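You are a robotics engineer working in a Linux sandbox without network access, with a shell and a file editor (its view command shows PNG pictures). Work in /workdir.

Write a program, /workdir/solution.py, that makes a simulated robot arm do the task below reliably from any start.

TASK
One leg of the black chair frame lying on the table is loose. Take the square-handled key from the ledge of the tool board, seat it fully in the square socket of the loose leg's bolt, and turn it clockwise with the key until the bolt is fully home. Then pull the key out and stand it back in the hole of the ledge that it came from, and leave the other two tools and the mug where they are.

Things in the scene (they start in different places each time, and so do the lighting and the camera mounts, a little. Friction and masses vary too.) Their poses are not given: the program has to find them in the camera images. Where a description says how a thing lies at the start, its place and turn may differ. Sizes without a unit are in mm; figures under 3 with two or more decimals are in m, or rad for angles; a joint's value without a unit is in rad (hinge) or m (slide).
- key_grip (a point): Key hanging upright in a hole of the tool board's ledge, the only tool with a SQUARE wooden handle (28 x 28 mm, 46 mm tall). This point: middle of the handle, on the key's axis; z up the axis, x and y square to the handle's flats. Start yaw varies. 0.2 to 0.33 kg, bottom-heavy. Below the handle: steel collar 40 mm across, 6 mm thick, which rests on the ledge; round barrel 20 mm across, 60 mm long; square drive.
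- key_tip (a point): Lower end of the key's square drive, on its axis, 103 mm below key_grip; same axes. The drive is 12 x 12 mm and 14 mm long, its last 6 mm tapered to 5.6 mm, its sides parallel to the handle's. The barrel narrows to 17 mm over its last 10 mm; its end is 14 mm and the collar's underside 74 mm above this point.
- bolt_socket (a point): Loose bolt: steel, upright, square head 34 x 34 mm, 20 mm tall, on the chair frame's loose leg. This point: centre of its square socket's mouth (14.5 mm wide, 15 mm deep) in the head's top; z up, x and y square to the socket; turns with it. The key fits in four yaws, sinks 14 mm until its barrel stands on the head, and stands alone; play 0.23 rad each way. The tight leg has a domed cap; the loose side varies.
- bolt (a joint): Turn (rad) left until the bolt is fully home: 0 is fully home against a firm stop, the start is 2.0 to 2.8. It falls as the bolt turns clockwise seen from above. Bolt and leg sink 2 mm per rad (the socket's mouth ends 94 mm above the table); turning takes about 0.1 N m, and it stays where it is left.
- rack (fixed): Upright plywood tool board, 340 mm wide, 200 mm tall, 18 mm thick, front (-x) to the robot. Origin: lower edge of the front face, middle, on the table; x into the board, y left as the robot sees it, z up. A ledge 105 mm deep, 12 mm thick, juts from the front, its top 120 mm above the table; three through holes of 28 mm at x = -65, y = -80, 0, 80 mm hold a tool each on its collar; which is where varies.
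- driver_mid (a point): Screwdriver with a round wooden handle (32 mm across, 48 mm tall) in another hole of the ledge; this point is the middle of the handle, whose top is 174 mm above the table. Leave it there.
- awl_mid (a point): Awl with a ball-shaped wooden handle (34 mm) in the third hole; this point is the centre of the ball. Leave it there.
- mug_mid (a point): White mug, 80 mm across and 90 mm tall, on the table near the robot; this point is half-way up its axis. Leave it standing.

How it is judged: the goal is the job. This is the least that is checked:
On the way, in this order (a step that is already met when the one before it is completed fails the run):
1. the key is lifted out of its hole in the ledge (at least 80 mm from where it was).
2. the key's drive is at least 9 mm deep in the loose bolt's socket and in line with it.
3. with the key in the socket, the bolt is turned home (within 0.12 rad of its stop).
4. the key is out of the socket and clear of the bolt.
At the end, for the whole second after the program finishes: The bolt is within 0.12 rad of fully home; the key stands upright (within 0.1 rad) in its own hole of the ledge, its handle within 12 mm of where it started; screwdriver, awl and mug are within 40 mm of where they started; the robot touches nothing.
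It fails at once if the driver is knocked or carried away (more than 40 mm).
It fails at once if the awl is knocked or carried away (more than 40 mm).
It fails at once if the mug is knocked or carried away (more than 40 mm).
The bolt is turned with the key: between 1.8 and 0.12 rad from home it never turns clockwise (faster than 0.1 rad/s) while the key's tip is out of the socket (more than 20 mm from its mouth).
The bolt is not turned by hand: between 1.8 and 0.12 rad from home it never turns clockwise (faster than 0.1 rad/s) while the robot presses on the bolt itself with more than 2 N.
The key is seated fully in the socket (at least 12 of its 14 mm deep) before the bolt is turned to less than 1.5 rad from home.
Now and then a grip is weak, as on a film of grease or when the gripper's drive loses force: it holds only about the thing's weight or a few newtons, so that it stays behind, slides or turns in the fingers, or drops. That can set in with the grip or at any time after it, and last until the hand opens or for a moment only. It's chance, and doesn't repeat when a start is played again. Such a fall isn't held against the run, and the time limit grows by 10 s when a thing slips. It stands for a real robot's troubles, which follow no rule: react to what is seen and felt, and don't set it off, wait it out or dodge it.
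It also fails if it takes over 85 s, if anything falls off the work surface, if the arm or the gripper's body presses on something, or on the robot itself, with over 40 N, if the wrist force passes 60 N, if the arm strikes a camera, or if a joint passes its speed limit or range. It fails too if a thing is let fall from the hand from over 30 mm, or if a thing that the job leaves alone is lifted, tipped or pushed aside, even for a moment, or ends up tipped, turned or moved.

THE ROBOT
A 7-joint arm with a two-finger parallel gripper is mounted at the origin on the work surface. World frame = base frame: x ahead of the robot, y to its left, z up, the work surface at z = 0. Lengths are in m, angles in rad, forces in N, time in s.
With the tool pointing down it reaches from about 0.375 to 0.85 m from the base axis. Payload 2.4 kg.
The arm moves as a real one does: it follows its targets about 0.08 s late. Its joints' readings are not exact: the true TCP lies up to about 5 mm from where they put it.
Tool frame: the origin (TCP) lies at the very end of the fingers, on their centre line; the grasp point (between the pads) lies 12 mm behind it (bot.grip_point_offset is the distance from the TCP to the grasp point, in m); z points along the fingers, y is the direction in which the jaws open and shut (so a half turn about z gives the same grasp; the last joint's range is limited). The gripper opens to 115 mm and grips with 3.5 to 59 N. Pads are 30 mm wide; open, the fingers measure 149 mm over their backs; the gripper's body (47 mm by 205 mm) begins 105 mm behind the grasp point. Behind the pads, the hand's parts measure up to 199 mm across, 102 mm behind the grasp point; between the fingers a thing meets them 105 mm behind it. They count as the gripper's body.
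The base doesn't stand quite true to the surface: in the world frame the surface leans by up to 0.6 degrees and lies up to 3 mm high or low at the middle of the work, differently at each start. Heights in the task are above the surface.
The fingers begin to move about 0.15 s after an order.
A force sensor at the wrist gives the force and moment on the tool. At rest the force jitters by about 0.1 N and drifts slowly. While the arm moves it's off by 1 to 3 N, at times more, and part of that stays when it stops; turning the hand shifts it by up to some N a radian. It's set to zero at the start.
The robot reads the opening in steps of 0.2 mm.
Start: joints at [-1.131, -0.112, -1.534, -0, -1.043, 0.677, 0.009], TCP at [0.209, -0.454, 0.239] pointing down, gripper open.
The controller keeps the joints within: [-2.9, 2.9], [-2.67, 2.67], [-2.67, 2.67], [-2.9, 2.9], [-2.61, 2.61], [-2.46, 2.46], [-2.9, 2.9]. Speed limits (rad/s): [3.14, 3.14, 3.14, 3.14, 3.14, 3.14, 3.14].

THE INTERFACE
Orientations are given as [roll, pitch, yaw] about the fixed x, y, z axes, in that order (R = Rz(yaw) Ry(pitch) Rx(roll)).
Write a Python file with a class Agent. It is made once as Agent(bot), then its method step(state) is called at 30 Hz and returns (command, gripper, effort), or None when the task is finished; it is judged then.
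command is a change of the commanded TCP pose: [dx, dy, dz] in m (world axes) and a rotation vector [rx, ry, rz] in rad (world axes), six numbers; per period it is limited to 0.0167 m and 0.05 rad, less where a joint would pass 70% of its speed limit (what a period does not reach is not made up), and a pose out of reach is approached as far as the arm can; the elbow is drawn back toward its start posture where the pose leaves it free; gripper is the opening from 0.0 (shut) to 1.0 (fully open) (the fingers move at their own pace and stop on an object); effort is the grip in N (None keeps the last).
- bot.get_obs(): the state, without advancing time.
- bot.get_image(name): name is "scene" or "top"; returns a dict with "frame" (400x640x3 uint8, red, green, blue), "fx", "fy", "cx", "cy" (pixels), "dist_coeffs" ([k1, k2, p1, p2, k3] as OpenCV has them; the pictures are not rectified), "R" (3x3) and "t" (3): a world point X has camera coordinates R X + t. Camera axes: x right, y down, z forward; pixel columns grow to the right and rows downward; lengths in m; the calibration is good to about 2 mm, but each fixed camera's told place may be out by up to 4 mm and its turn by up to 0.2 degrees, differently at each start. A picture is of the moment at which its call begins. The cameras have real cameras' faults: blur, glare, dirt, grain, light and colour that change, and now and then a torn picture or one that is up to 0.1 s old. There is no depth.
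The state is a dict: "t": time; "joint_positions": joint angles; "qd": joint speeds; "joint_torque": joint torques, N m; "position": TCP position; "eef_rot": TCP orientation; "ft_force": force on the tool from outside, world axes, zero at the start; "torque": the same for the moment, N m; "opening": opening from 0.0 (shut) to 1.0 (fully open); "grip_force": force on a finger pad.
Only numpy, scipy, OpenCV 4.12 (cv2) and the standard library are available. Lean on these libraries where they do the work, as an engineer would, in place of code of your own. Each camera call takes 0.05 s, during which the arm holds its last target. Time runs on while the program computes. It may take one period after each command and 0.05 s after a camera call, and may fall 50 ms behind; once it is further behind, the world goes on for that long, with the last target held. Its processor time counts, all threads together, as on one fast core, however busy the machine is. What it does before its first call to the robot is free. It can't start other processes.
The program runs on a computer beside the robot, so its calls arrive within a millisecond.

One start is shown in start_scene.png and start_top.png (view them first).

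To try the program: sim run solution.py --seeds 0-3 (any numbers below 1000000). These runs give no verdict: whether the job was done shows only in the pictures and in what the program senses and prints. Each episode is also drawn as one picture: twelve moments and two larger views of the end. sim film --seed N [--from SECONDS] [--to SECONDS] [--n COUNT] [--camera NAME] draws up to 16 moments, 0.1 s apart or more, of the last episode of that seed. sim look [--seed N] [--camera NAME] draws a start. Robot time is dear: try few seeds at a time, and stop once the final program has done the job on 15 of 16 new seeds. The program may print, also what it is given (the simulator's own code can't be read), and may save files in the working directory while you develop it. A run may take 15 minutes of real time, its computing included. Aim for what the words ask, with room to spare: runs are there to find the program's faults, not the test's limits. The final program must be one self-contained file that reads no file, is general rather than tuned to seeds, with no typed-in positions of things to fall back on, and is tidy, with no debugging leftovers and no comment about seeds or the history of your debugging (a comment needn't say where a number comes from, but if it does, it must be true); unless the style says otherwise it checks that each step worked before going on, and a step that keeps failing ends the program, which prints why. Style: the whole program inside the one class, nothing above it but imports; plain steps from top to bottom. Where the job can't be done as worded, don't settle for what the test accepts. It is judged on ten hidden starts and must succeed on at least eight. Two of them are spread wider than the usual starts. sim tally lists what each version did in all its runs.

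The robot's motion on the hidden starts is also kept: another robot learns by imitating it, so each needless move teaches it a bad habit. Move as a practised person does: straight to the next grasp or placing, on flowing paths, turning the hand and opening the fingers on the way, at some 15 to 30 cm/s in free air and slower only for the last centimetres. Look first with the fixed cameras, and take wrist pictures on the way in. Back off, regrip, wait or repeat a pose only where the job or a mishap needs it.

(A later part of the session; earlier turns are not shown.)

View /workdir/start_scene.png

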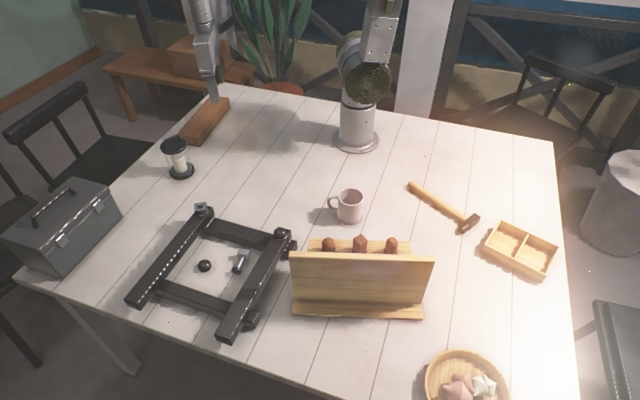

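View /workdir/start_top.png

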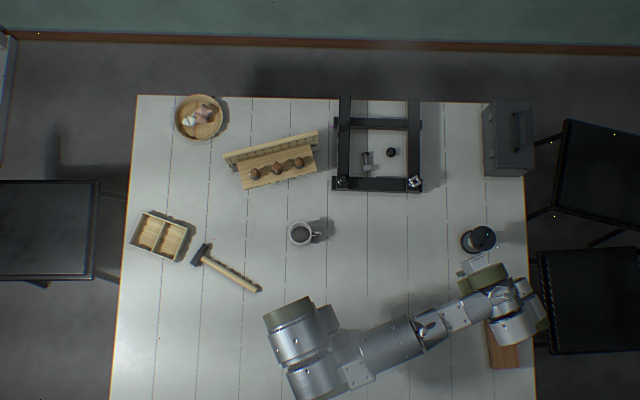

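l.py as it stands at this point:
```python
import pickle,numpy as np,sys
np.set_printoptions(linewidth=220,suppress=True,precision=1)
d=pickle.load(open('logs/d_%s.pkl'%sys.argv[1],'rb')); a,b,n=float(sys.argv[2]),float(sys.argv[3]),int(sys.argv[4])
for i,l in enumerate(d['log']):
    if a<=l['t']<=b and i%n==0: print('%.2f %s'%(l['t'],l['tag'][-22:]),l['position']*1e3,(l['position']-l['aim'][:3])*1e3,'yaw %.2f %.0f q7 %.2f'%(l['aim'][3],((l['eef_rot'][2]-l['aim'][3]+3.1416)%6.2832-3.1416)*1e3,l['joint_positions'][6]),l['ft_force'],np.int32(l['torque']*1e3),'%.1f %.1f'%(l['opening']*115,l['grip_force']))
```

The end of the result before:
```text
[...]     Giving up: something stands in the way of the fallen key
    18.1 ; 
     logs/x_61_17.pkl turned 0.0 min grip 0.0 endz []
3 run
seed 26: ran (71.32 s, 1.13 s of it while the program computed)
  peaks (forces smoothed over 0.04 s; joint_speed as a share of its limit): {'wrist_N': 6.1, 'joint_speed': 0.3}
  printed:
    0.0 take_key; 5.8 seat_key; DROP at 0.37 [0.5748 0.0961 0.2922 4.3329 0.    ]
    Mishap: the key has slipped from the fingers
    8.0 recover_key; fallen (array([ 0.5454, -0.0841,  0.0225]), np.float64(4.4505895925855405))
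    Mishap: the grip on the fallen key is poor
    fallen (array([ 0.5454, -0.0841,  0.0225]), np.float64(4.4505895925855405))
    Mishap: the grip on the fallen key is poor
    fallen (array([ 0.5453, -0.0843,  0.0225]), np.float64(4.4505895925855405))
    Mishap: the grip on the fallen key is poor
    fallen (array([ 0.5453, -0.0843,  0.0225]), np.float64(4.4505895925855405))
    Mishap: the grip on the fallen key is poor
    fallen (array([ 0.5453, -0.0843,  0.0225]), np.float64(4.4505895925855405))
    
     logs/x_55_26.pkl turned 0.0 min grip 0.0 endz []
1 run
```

```bash
cd /workdir; sed -i "s#'logs/d_%s.pkl'%sys.argv\[1\]#'logs/%s.pkl'%sys.argv[1]#" l.py; python3 l.py x_55_26 16.5 20.5 4; echo; python3 l.py x_61_17 15 18 4;echo; python3 l.py x_53_29 16 38 8; sim film --seed 22 --from 15 --to 40 --n 16
```

```text
16.58 _fallen_key/press_down [545.7 -82.5 102.3] [-0.2 -0.4  4.5] yaw 4.45 0 q7 -2.04 [-0.9  0.5  0.5] [-671  183    9] 56.0 0.0
16.72 _fallen_key/press_down [545.7 -82.5  95.6] [-0.2 -0.4  4.5] yaw 4.45 0 q7 -2.05 [-0.5  0.4  0.4] [-672  181    6] 56.0 0.0
16.85 _fallen_key/press_down [545.7 -82.5  88.9] [-0.2 -0.5  4.4] yaw 4.45 0 q7 -2.06 [-0.5  0.2 -0.5] [-686  199    0] 56.0 0.0
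16.98 _fallen_key/press_down [545.6 -82.5  82.1] [-0.3 -0.5  4.4] yaw 4.45 0 q7 -2.06 [-0.4  0.1  1.2] [-674  191   -3] 56.0 0.0
17.12 _fallen_key/press_down [545.5 -82.6  75.4] [-0.4 -0.6  4.3] yaw 4.45 0 q7 -2.07 [0.2 0.4 0.2] [-681  193  -11] 56.0 0.0
17.25 _fallen_key/press_down [545.4 -82.7  68.6] [-0.5 -0.7  4.2] yaw 4.45 0 q7 -2.08 [-0.3  0.6  0.3] [-685  179   10] 56.0 0.0
17.38 _fallen_key/press_down [545.2 -82.8  61.9] [-0.7 -0.8  4.1] yaw 4.45 0 q7 -2.08 [1.  0.6 0.3] [-692  184   -9] 56.0 0.0
17.52 _fallen_key/press_down [545.1 -82.9  55.1] [-0.8 -0.9  4. ] yaw 4.45 0 q7 -2.09 [ 0.2 -0.2 -0.2] [-684  196    7] 56.0 0.0
17.65 _fallen_key/press_down [545.4 -82.6  48.7] [-0.5 -0.7  4.2] yaw 4.45 0 q7 -2.10 [-0.1 -0.3  0.3] [-676  176    0] 56.0 0.0
17.78 _fallen_key/press_down [545.6 -82.4  42.1] [-0.4 -0.6  4.4] yaw 4.45 0 q7 -2.10 [-0.1 -0.1 -0.7] [-684  178   24] 56.0 0.0
17.92 _fallen_key/press_down [545.7 -82.2  35.5] [-0.3 -0.6  4.4] yaw 4.45 0 q7 -2.11 [-0.2  0.8 -0.7] [-692  190   -3] 56.0 0.0
18.05 _fallen_key/press_down [545.8 -81.9  29. ] [-0.3 -0.5  3.2] yaw 4.45 -0 q7 -2.12 [ 0.2  0.3 -0.5] [-689  180    0] 56.0 0.0
18.18 _fallen_key/press_down [545.6 -81.6  24. ] [-0.4 -0.2  1.8] yaw 4.45 -0 q7 -2.12 [-0.5  1.  -0.1] [-686  183    9] 56.0 0.0
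18.32 _fallen_key/press_down [545.9 -81.8  21.1] [-0.2 -0.4  1.5] yaw 4.45 0 q7 -2.13 [-0.4  0.3  0. ] [-705  186    9] 56.0 0.0
18.45 _fallen_key/press_down [546.  -81.8  18.6] [-0.  -0.4  1.7] yaw 4.45 0 q7 -2.13 [ 0.1  0.6 -0.3] [-671  185   -3] 56.0 0.0
18.58 key/close_fingers/wait [545.7 -81.6  16.2] [-0.4 -0.2 -0.7] yaw 4.45 -0 q7 -2.13 [-0.3  0.3 -0.9] [-706  201    4] 56.0 0.0
18.72 llen_key/close_fingers [545.9 -81.8  16.4] [-0.1 -0.4 -0.5] yaw 4.45 0 q7 -2.13 [ 0.   0.4 -0.1] [-680  165  -10] 50.1 0.0
18.85 llen_key/close_fingers [545.8 -81.7  16.2] [-0.2 -0.3 -0.8] yaw 4.45 -0 q7 -2.13 [ 0.   0.6 -0.4] [-665  198   12] 34.6 0.0
18.98 _key/let_go/wait_until [546.1 -81.9  16.2] [ 0.  -0.5 -0.8] yaw 4.45 0 q7 -2.13 [0.4 0.6 0.5] [-615  120  -27] 30.6 49.0
19.12 _key/let_go/wait_until [546.1 -81.9  16.2] [ 0.1 -0.5 -0.8] yaw 4.45 0 q7 -2.13 [0.2 0.5 0.4] [-636  143  -23] 30.6 49.0
19.25 llen_key/let_go/follow [546.1 -82.   16.1] [ 0.  -0.6 -0.9] yaw 4.45 -0 q7 -2.13 [-0.   0.4 -0. ] [-678  192    1] 40.2 0.0
19.38 llen_key/let_go/follow [546.  -81.9  16.1] [ 0.3  0.8 -2.5] yaw 4.45 0 q7 -2.13 [ 0.2  0.3 -0.1] [-696  176   -9] 49.2 0.0
19.52 llen_key/let_go/follow [544.7 -80.5  16.7] [  0.6   8.3 -10.4] yaw 4.45 -0 q7 -2.13 [0.2 1.2 0.1] [-671  179   -4] 49.9 0.0
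19.65 llen_key/let_go/follow [541.4 -85.9  25.9] [  0.6  15.1 -17.7] yaw 4.45 -2 q7 -2.13 [ 0.4  1.6 -0.6] [-691  202   33] 49.9 0.0
19.78 llen_key/let_go/follow [ 540.2 -103.    46.5] [  2.8  10.7 -14.4] yaw 4.45 1 q7 -2.12 [ 0.3  0.1 -1.2] [-682  175    8] 49.9 0.0
19.92 llen_key/let_go/follow [ 538.1 -117.4   64.2] [ 2.6  3.2 -6.1] yaw 4.45 2 q7 -2.12 [ 0.9 -0.1 -0.1] [-699  174  -13] 49.9 0.0
20.05 llen_key/let_go/follow [ 535.8 -122.5   71.3] [ 0.7 -0.2 -1.3] yaw 4.45 0 q7 -2.12 [-0.4  0.1  0.8] [-682  184   -9] 49.9 0.0
20.18 recover_key/follow [ 534.6 -122.3   71.9] [-0.5  0.1 -1.3] yaw 4.45 -0 q7 -2.12 [0.5 0.8 0.3] [-676  192   -9] 49.9 0.0
20.32 recover_key/follow [ 534.2 -122.1   72.5] [-0.9  0.2 -6.3] yaw 4.45 -2 q7 -2.12 [ 0.4  0.2 -0.9] [-737  199  -22] 52.7 0.0
20.45 recover_key/follow [ 533.8 -121.4   80. ] [ -1.3   0.9 -14.7] yaw 4.45 -2 q7 -2.11 [ 0.2  0.4 -0.9] [-747  195    4] 55.8 0.0

15.05 _fallen_key/press_down [ 503.1 -496.7  149.2] [-0.4 -1.3  0.5] yaw 1.10 -1 q7 1.04 [ 0.1  0.9 -0.3] [-589  324   -7] 56.0 0.0
15.18 _fallen_key/press_down [ 503.  -497.4  148.5] [-0.4 -2.   4.1] yaw 1.10 -0 q7 1.04 [0.9 0.2 0.2] [-591  326    0] 56.0 0.0
15.32 _fallen_key/press_down [ 503.  -497.3  143.8] [-0.4 -1.8  5.9] yaw 1.10 0 q7 1.03 [-0.2 -0.2  0.8] [-592  338  -20] 56.0 0.0
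15.45 _fallen_key/press_down [ 502.  -496.1  135.2] [-1.5 -0.7  4.1] yaw 1.10 -3 q7 1.03 [ 0.7  1.3 -0.8] [-619  376   -8] 56.0 0.0
15.58 _fallen_key/press_down [ 502.7 -495.9  128.8] [-0.7 -0.4  4.3] yaw 1.10 -1 q7 1.02 [ 0.6  0.5 -0.4] [-598  331  -10] 56.0 0.0
15.72 _fallen_key/press_down [ 503.1 -495.8  122.4] [-0.4 -0.4  4.5] yaw 1.10 -0 q7 1.02 [ 0.2  0.3 -0.7] [-605  345   -4] 56.0 0.0
15.85 _fallen_key/press_down [ 503.2 -495.7  115.6] [-0.2 -0.2  4.5] yaw 1.10 -0 q7 1.01 [ 0.2  0.8 -0. ] [-600  338   -5] 56.0 0.0
15.98 _fallen_key/press_down [ 503.1 -495.9  109. ] [-0.2 -0.3  4.5] yaw 1.10 -0 q7 1.01 [ 0.3 -0.2 -0.6] [-615  337   -6] 56.0 0.0
16.12 _fallen_key/press_down [ 503.2 -495.9  102.3] [-0.2 -0.3  4.5] yaw 1.10 -0 q7 1.00 [-0.7 -0.1 -0.1] [-608  349    6] 56.0 0.0
16.25 _fallen_key/press_down [ 503.2 -495.9   95.7] [-0.2 -0.3  4.5] yaw 1.10 -0 q7 1.00 [-0.3 -0.  -0.1] [-601  338    0] 56.0 0.0
16.38 _fallen_key/press_down [ 503.2 -495.9   89. ] [-0.2 -0.4  4.5] yaw 1.10 -0 q7 0.99 [-0.1  0.9 -0.1] [-595  355  -19] 56.0 0.0
16.52 _fallen_key/press_down [ 503.2 -495.7   82.3] [-0.2 -0.3  4.5] yaw 1.10 -0 q7 0.99 [-0.1  0.2  0.6] [-600  348   -9] 56.0 0.0
16.65 _fallen_key/press_down [ 503.2 -495.8   75.7] [-0.1 -0.3  4.5] yaw 1.10 -0 q7 0.98 [-0.8  1.2 -0.6] [-591  347    2] 56.0 0.0
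16.78 _fallen_key/press_down [ 503.2 -495.5   69.7] [-0.1  0.1  1.6] yaw 1.10 -1 q7 0.98 [0.1 0.5 3.3] [-178  285  -17] 56.0 1.3
16.92 _fallen_key/press_down [ 503.3 -494.9   67.5] [ 0.3  0.4 -0.3] yaw 1.10 -1 q7 0.98 [0.1 1.5 3.6] [ 22 269 -17] 56.0 1.8
17.05 _fallen_key/press_down [ 503.5 -495.7   67.4] [ 0.9 -0.7 -0.2] yaw 1.10 -0 q7 0.98 [0.3 1.4 5.5] [192 241 -24] 56.0 2.3
17.18 d_up_fallen_key/follow [ 503.5 -495.3   66.5] [ 1.  -0.5 -1.5] yaw 1.10 -1 q7 0.97 [0.6 1.4 6.8] [270 223 -27] 56.0 2.5
17.32 d_up_fallen_key/follow [ 503.3 -495.    66.5] [ 0.8 -0.1 -7.1] yaw 1.10 -0 q7 0.97 [0.4 1.  6.4] [158 190 -54] 56.0 2.3
17.45 d_up_fallen_key/follow [ 502.6 -494.    67.6] [ -0.1   1.  -22. ] yaw 1.10 -5 q7 0.98 [ 0.6  0.2 -0.9] [-554  200 -120] 56.0 0.5
17.58 d_up_fallen_key/follow [ 500.6 -492.6   85.3] [ -2.5   2.5 -29. ] yaw 1.10 -7 q7 0.99 [-0.7  0.1 -3.7] [-650  428   39] 56.0 0.0
17.72 d_up_fallen_key/follow [ 504.5 -495.4  119. ] [  1.2  -0.1 -16.9] yaw 1.10 3 q7 1.01 [0.6 0.8 0.8] [-530  295  -21] 56.0 0.0
17.85 d_up_fallen_key/follow [ 505.1 -496.1  140.9] [ 1.7 -0.7 -5.7] yaw 1.10 6 q7 1.03 [0.6 0.4 1.6] [-540  308  -21] 56.0 0.0
17.98 d_up_fallen_key/follow [ 503.7 -495.7  147.3] [ 0.3 -0.3 -1.7] yaw 1.10 2 q7 1.04 [0.4 0.6 0.4] [-568  347   -6] 56.0 0.0

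16.01 _fallen_key/press_down [526.2 -26.1  71.1] [-0.1 -0.3  4.5] yaw 1.62 0 q7 0.93 [-0.3  0.7 -0. ] [-706  -23    3] 56.0 0.0
16.27 _fallen_key/press_down [526.2 -26.   57.8] [-0.1 -0.3  4.5] yaw 1.62 0 q7 0.92 [-0.4 -0.4  0.1] [-692  -23   14] 56.0 0.0
16.54 _fallen_key/press_down [526.2 -26.   44.5] [-0.1 -0.3  4.5] yaw 1.62 0 q7 0.91 [0.  0.8 0.4] [-698  -11    1] 56.0 0.0
16.81 _fallen_key/press_down [526.1 -26.   31.2] [-0.2 -0.3  3.2] yaw 1.62 -0 q7 0.89 [0.1 1.  0.4] [-713  -28    0] 56.0 0.0
17.07 _fallen_key/press_down [526.1 -26.1  23.3] [-0.2 -0.4  1.5] yaw 1.62 0 q7 0.89 [-0.2  0.1 -0. ] [-709  -25   12] 56.0 0.0
17.34 key/close_fingers/wait [525.8 -26.1  18.4] [-0.5 -0.3 -0.8] yaw 1.62 -0 q7 0.88 [-0.2  0.2 -0.3] [-721  -33    6] 56.0 0.0
17.61 llen_key/close_fingers [525.9 -26.2  18.3] [-0.4 -0.4 -0.9] yaw 1.62 -0 q7 0.88 [-0.4 -0.2  0.2] [-752   56   59] 34.6 0.2
17.88 _key/let_go/wait_until [526.2 -26.3  18.3] [-0.  -0.5 -0.8] yaw 1.62 0 q7 0.88 [-0.1  0.2  0.7] [-631  -49   -5] 30.6 46.8
18.14 llen_key/let_go/follow [526.3 -26.3  18.2] [-0.1  0.8 -2.7] yaw 1.62 -0 q7 0.88 [-0.4  0.4 -0.1] [-708  -39   -1] 49.2 0.0
18.41 llen_key/let_go/follow [524.1 -32.   27.9] [ -3.2  14.  -17.9] yaw 1.62 -1 q7 0.88 [ 0.8  1.4 -1.8] [-735  -16    6] 49.9 0.0
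18.68 llen_key/let_go/follow [529.3 -62.8  65.9] [ 1.   3.5 -6.6] yaw 1.62 1 q7 0.89 [-1.2 -1.2  0.8] [-717  -44   -8] 49.9 0.0
18.94 recover_key/follow [527.9 -68.1  74. ] [-0.5 -0.  -1.3] yaw 1.62 -0 q7 0.89 [-0.6  0.2 -0.2] [-711  -24   11] 49.9 0.0
19.21 recover_key/follow [526.8 -67.6  82.1] [ -1.6   0.5 -14.7] yaw 1.62 -2 q7 0.90 [-1.5  0.3 -1.1] [-764  -24    7] 55.8 0.0
19.48 recover_key/follow [527.1 -69.  130.8] [ -1.3  -0.9 -28. ] yaw 1.62 -1 q7 0.94 [-1.8  1.4 -0.7] [-751  -32    1] 56.0 0.0
19.74 recover_key/follow [528.8 -69.2 201.8] [  1.5   0.2 -16.7] yaw 1.62 2 q7 1.00 [-1.4  0.3  1.6] [-639  -31    4] 56.0 0.0
20.01 recover_key/follow [521.2 -76.3 234.8] [ 9.  11.4 -3.3] yaw 1.64 -8 q7 1.02 [-0.9  0.5 -0.2] [-612  -80  -19] 56.0 0.0
20.27 recover_key/follow [ 492.2 -115.3  240.6] [18.1 18.4  1.6] yaw 1.69 -17 q7 0.95 [-0.9 -1.   1.5] [-608 -102  -39] 56.0 0.0
20.54 recover_key/follow [ 446.9 -167.1  242.1] [16.8 19.7  3.1] yaw 1.74 -18 q7 0.83 [-0.5  0.6  1.9] [-519  -51   24] 56.0 0.0
20.81 recover_key/follow [ 403.2 -219.9  242.4] [17.  20.   3.4] yaw 1.79 -19 q7 0.70 [ 0.7 -0.5 -1.3] [-429  -75   22] 56.0 0.0
21.07 recover_key/follow [ 359.4 -272.6  242.7] [17.1 20.4  3.7] yaw 1.84 -19 q7 0.56 [-0.2 -1.5 -3.9] [-325  -74    3] 56.0 0.0
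21.34 recover_key/follow [ 314.5 -324.   242.9] [16.1 22.1  3.9] yaw 1.90 -20 q7 0.41 [ 0.2 -1.6 -0. ] [-244  -67    9] 56.0 0.0
21.61 recover_key/follow [ 270.4 -376.1  242.9] [16.  23.   3.9] yaw 1.95 -20 q7 0.25 [-0.1  0.1  1.4] [-128  -41   -6] 56.0 0.0
21.88 recover_key/follow [ 229.3 -425.1  242.9] [ 9.5 15.8  3.9] yaw 1.99 -15 q7 0.10 [-1.1 -2.5  0.8] [-87  22  15] 56.0 0.0
22.14 recover_key/follow [ 209.7 -450.7  241.8] [0.6 3.2 2.8] yaw 2.00 -4 q7 0.02 [-0.9 -0.3  0.9] [-59  40  18] 56.0 0.0
22.81 d_up_fallen_key/follow [ 208.8 -454.2  239.5] [-2.3 -3.1  0.5] yaw 2.00 3 q7 0.01 [-0.2  0.1  0.2] [26 13  7] 56.0 0.0
23.07 d_up_fallen_key/follow [ 219.2 -439.8  237.4] [-12.6 -16.4  -1.6] yaw 1.97 8 q7 0.06 [ 0.1 -0.4 -0.3] [-13  47  17] 56.0 0.0
23.34 d_up_fallen_key/follow [ 252.9 -393.9  236.2] [-18.4 -23.5  -2.9] yaw 1.93 16 q7 0.20 [-0.5 -0.2  0.1] [-91 -24   1] 56.0 0.0
23.61 d_up_fallen_key/follow [ 295.  -338.4  236. ] [-17.8 -23.8  -3.2] yaw 1.88 17 q7 0.35 [-2.1  0.2  0.6] [-200  -57   14] 56.0 0.0
23.88 d_up_fallen_key/follow [ 336.8 -283.   235.7] [-17.5 -24.2  -3.5] yaw 1.83 16 q7 0.51 [-0.1  0.3  1.9] [-277  -75    8] 56.0 0.0
24.14 d_up_fallen_key/follow [ 378.  -227.1  235.4] [-17.7 -24.1  -3.9] yaw 1.78 15 q7 0.65 [-1.4  0.2 -0. ] [-379  -95   13] 56.0 0.0
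24.41 d_up_fallen_key/follow [ 418.4 -170.7  235.1] [-18.8 -23.4  -4.2] yaw 1.73 14 q7 0.79 [-1.6 -1.   0.6] [-477  -87   18] 56.0 0.0
24.68 d_up_fallen_key/follow [ 459.9 -115.2  234.6] [-18.7 -23.7  -4.8] yaw 1.68 13 q7 0.92 [-1.3 -1.9  0.7] [-563  -76   16] 56.0 0.0
24.94 d_up_fallen_key/follow [498.1 -61.1 234.4] [-15.7 -16.7  -3.9] yaw 1.64 7 q7 1.02 [ 1.2  0.4 -0.2] [-608  -87    5] 56.0 0.0
25.21 d_up_fallen_key/follow [524.6 -32.7 229.3] [-2.1 -5.8 12.7] yaw 1.62 6 q7 1.07 [-0.   1.4  0.8] [-601  -77  -38] 56.0 0.0
25.48 d_up_fallen_key/follow [528.2 -25.4 184.9] [ 0.6  0.3 17.7] yaw 1.62 -0 q7 1.03 [0.9 2.4 1.7] [-693  -48    0] 56.0 0.0
25.74 d_up_fallen_key/follow [527.  -25.7 150.9] [-0.5  0.1  1.2] yaw 1.62 -2 q7 1.00 [-0.1  0.1 -1.1] [-748  -34   -6] 56.0 0.0
26.01 _fallen_key/press_down [527.7 -26.1 149.2] [ 0.1 -0.3  0.6] yaw 1.62 0 q7 1.00 [-0.3  0.4 -0.2] [-708   -4    6] 56.0 0.0
26.27 _fallen_key/press_down [527.7 -26.2 141.6] [ 0.1 -0.4  5. ] yaw 1.62 1 q7 0.99 [ 0.2  0.  -0.5] [-699  -20   12] 56.0 0.0
26.54 _fallen_key/press_down [527.4 -26.  127.7] [-0.2 -0.3  4.4] yaw 1.62 -0 q7 0.98 [-0.   0.5 -0.8] [-702  -37    6] 56.0 0.0
26.81 _fallen_key/press_down [527.4 -26.  114.4] [-0.2 -0.3  4.5] yaw 1.62 0 q7 0.97 [0.7 0.5 0.5] [-695  -18   -5] 56.0 0.0
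27.07 _fallen_key/press_down [527.4 -26.  101.1] [-0.2 -0.3  4.5] yaw 1.62 0 q7 0.96 [-0.4 -0.2 -0.7] [-700  -23    9] 56.0 0.0
27.34 _fallen_key/press_down [527.4 -26.   87.8] [-0.1 -0.3  4.5] yaw 1.62 0 q7 0.94 [ 1.   0.5 -0.3] [-708  -27   12] 56.0 0.0
27.61 _fallen_key/press_down [527.4 -26.   74.5] [-0.1 -0.3  4.5] yaw 1.62 0 q7 0.93 [-0.9  0.5 -0.4] [-711  -30    5] 56.0 0.0
27.88 _fallen_key/press_down [527.4 -26.   61.1] [-0.1 -0.4  4.5] yaw 1.62 0 q7 0.92 [ 0.1 -0.5  0.2] [-702  -27   29] 56.0 0.0
28.14 _fallen_key/press_down [527.4 -25.9  47.8] [-0.2 -0.3  4.5] yaw 1.62 0 q7 0.91 [-0.2 -0.   1. ] [-689  -13    5] 56.0 0.0
28.41 _fallen_key/press_down [527.4 -26.   34.4] [-0.2 -0.4  4.1] yaw 1.62 0 q7 0.90 [-1.8 -0.6 -0.1] [-703  -17   13] 56.0 0.0
28.68 _fallen_key/press_down [527.3 -26.   24.6] [-0.3 -0.3  1.4] yaw 1.62 -0 q7 0.89 [-0.4 -0.3 -0.2] [-703  -21   13] 56.0 0.0
28.94 key/close_fingers/wait [527.4 -26.1  19.4] [-0.2 -0.5  0.2] yaw 1.62 0 q7 0.88 [ 0.6 -0.   0.6] [-703  -22    2] 56.0 0.0
29.21 llen_key/close_fingers [527.1 -26.   18.3] [-0.5 -0.3 -0.8] yaw 1.62 -0 q7 0.88 [-0.8  0.1  0.3] [-689  -13   29] 42.6 0.0
29.48 d_up_fallen_key/follow [527.5 -26.1  18.3] [-0.1 -0.5 -1. ] yaw 1.62 -0 q7 0.88 [-0.1 -0.3  0.5] [-613  -59   -2] 30.4 46.9
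29.74 d_up_fallen_key/follow [526.2 -25.7  19.4] [ -1.4  -0.1 -16.7] yaw 1.62 -5 q7 0.89 [ 0.2  0.5 -4.4] [-1368   -50    28] 30.4 46.8
30.01 d_up_fallen_key/follow [526.7 -24.5  65.1] [ -0.9   1.1 -28.8] yaw 1.62 0 q7 0.93 [-0.7  0.1 -4.1] [-1391  -113   -20] 30.4 46.8
30.27 d_up_fallen_key/follow [526.8 -24.9 139.5] [ -0.8   0.7 -27.9] yaw 1.62 4 q7 0.99 [ 0.4 -0.3 -3.5] [-1251   -73    -2] 30.4 46.8
30.54 d_up_fallen_key/follow [527.6 -26.4 201.3] [  0.   -0.8 -12.6] yaw 1.62 0 q7 1.05 [-0.5  1.2 -1.8] [-1195   -43    17] 30.4 46.8
30.81 d_up_fallen_key/follow [524.3 -26.5 225.4] [-3.3 -1.  -6.5] yaw 1.62 -6 q7 1.12 [-2.   0.2 -4.6] [-1110    42    81] 30.4 46.8
31.07 d_up_fallen_key/follow [525.4 -25.3 246.3] [-2.2  0.3 -2.3] yaw 1.62 -0 q7 1.26 [ 0.2  0.  -1.6] [-701  -24    6] 30.4 46.8
31.34 d_up_fallen_key/follow [524.  -24.2 263. ] [-3.6  1.4 -2.3] yaw 1.62 -1 q7 1.43 [ 1.1  0.7 -2.9] [-248   -5    0] 30.4 46.8
31.61 d_up_fallen_key/follow [526.9 -23.5 279.6] [-0.6  2.1 -2.6] yaw 1.62 -3 q7 1.60 [ 1.4 -0.  -3.7] [248 -76   7] 30.4 46.8
31.88 d_up_fallen_key/follow [526.5 -22.7 298.2] [-1.1  2.9 -0.8] yaw 1.62 -6 q7 1.76 [-0.1 -0.4 -3.5] [725  97   0] 30.4 46.9
32.14 d_up_fallen_key/follow [526.5 -21.4 310.3] [-1.2  2.3 -1. ] yaw 1.63 -15 q7 1.87 [ 1.3  0.4 -3.5] [1090   85    5] 30.4 46.9
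32.41 d_up_fallen_key/follow [525.  -12.8 313.9] [-3.3 -7.8 -1. ] yaw 1.75 -69 q7 1.88 [ 0.9 -1.4 -4. ] [1194  169    6] 30.4 46.9
32.67 d_up_fallen_key/follow [525.8  20.8 314.7] [ -4.  -15.8  -0.2] yaw 2.02 -120 q7 1.79 [-0.7 -1.4 -3.7] [1201  442   16] 30.4 46.9
32.94 d_up_fallen_key/follow [526.   65.2 315.4] [ -5.5 -17.1   0.5] yaw 2.32 -125 q7 1.64 [ 0.9 -0.7 -3.4] [1046  743   14] 30.4 46.9
33.21 d_up_fallen_key/follow [527.6 107.3 316.8] [ -5.6 -20.7   1.9] yaw 2.61 -127 q7 1.46 [-0.4 -1.2 -3.6] [709 976   5] 30.4 46.9
33.48 d_up_fallen_key/follow [529.1 151.6 316.9] [ -5.7 -22.    1.9] yaw 2.91 -127 q7 1.22 [ 1.7  0.1 -4.2] [ 372 1150  -27] 30.4 46.9
33.74 d_up_fallen_key/follow [529.4 199.4 316.3] [ -7.1 -19.8   1.3] yaw 3.21 -120 q7 0.91 [ 0.6 -0.2 -1.6] [  59 1277   23] 30.4 46.9
34.01 d_up_fallen_key/follow [529.4 244.9 312.9] [ -8.8 -19.1  -2. ] yaw 3.50 -109 q7 0.47 [-0.2 -0.9 -2.2] [-241 1126   45] 30.4 46.9
34.27 d_up_fallen_key/follow [530.1 282.  312.7] [-9.1 -9.8  4.5] yaw 3.67 -53 q7 0.03 [ 1.8 -0.7 -3.2] [-520 1040   36] 30.4 46.9
34.54 d_up_fallen_key/follow [533.8 296.9 295.6] [-5.5 -0.5 25.6] yaw 3.71 -3 q7 -0.14 [ 1.5  1.4 -1.3] [-601  964   49] 30.4 46.9
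34.81 d_up_fallen_key/follow [534.3 297.6 248.3] [-5.   0.1  7.1] yaw 3.71 2 q7 -0.16 [ 1.7  0.3 -4.3] [-720 1081    4] 30.4 46.9
35.08 and_up_fallen_key/wait [538.5 297.5 240.5] [-0.8 -0.   0.8] yaw 3.71 1 q7 -0.17 [ 0.8 -0.5 -3. ] [-694 1042    2] 30.4 46.9
35.34 r_into_hole/press_down [539.8 297.6 231.5] [ 0.4 -0.   7.6] yaw 3.71 0 q7 -0.17 [ 3.6 -0.3 -4.2] [-652  963    3] 30.4 46.9
35.61 r_into_hole/press_down [540.  297.6 215.8] [ 0.4 -0.1  5.2] yaw 3.71 0 q7 -0.18 [ 0.3  0.6 -2.3] [-659  993    0] 30.4 46.9
35.88 r_into_hole/press_down [539.3 297.3 201.7] [-0.3 -0.4  4.7] yaw 3.71 0 q7 -0.18 [ 0.5 -0.6 -3.3] [-698 1086   14] 30.4 46.9
36.14 r_into_hole/press_down [538.7 297.4 180.3] [ 0.6  0.1 11.9] yaw 3.71 0 q7 -0.19 [ 1.   0.  -1.9] [-682 1177   70] 30.4 46.8
36.41 r_into_hole/press_down [536.9 296.5 152.4] [-1.1 -0.7  1.7] yaw 3.71 -0 q7 -0.20 [-0.3  0.2 -3.9] [-737 1165   22] 30.4 46.9
36.67 r_into_hole/press_down [538.3 297.1 147.3] [ 0.3 -0.1  2.6] yaw 3.71 0 q7 -0.21 [ 0.6 -0.7 -3.5] [-693 1073   13] 30.4 46.9
36.94 r_into_hole/press_down [538.  297.1 140.9] [ 0.3 -0.1  0.6] yaw 3.71 -1 q7 -0.21 [-1.4 -1.7  1.9] [-474  919   38] 30.4 46.9
37.21 _key/let_go/wait_until [538.5 297.3 140.9] [2.6 0.5 0.8] yaw 3.71 -3 q7 -0.21 [-0.6  0.2  4.3] [-110  472   72] 30.4 46.9
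37.48 llen_key/let_go/follow [536.7 296.1 139.1] [ 0.8 -0.7 -1.2] yaw 3.71 -3 q7 -0.21 [ 0.7 -0.1  0.3] [-463  680    3] 43.8 0.0
37.74 llen_key/let_go/follow [532.1 294.1 143.2] [ 5.8  3.4 -9.6] yaw 3.71 -1 q7 -0.21 [0.9 0.9 0.1] [-437  630    8] 49.9 0.0
picture: /workdir/pics/part_1_22.png
```

View /workdir/pics/part_1_22.png

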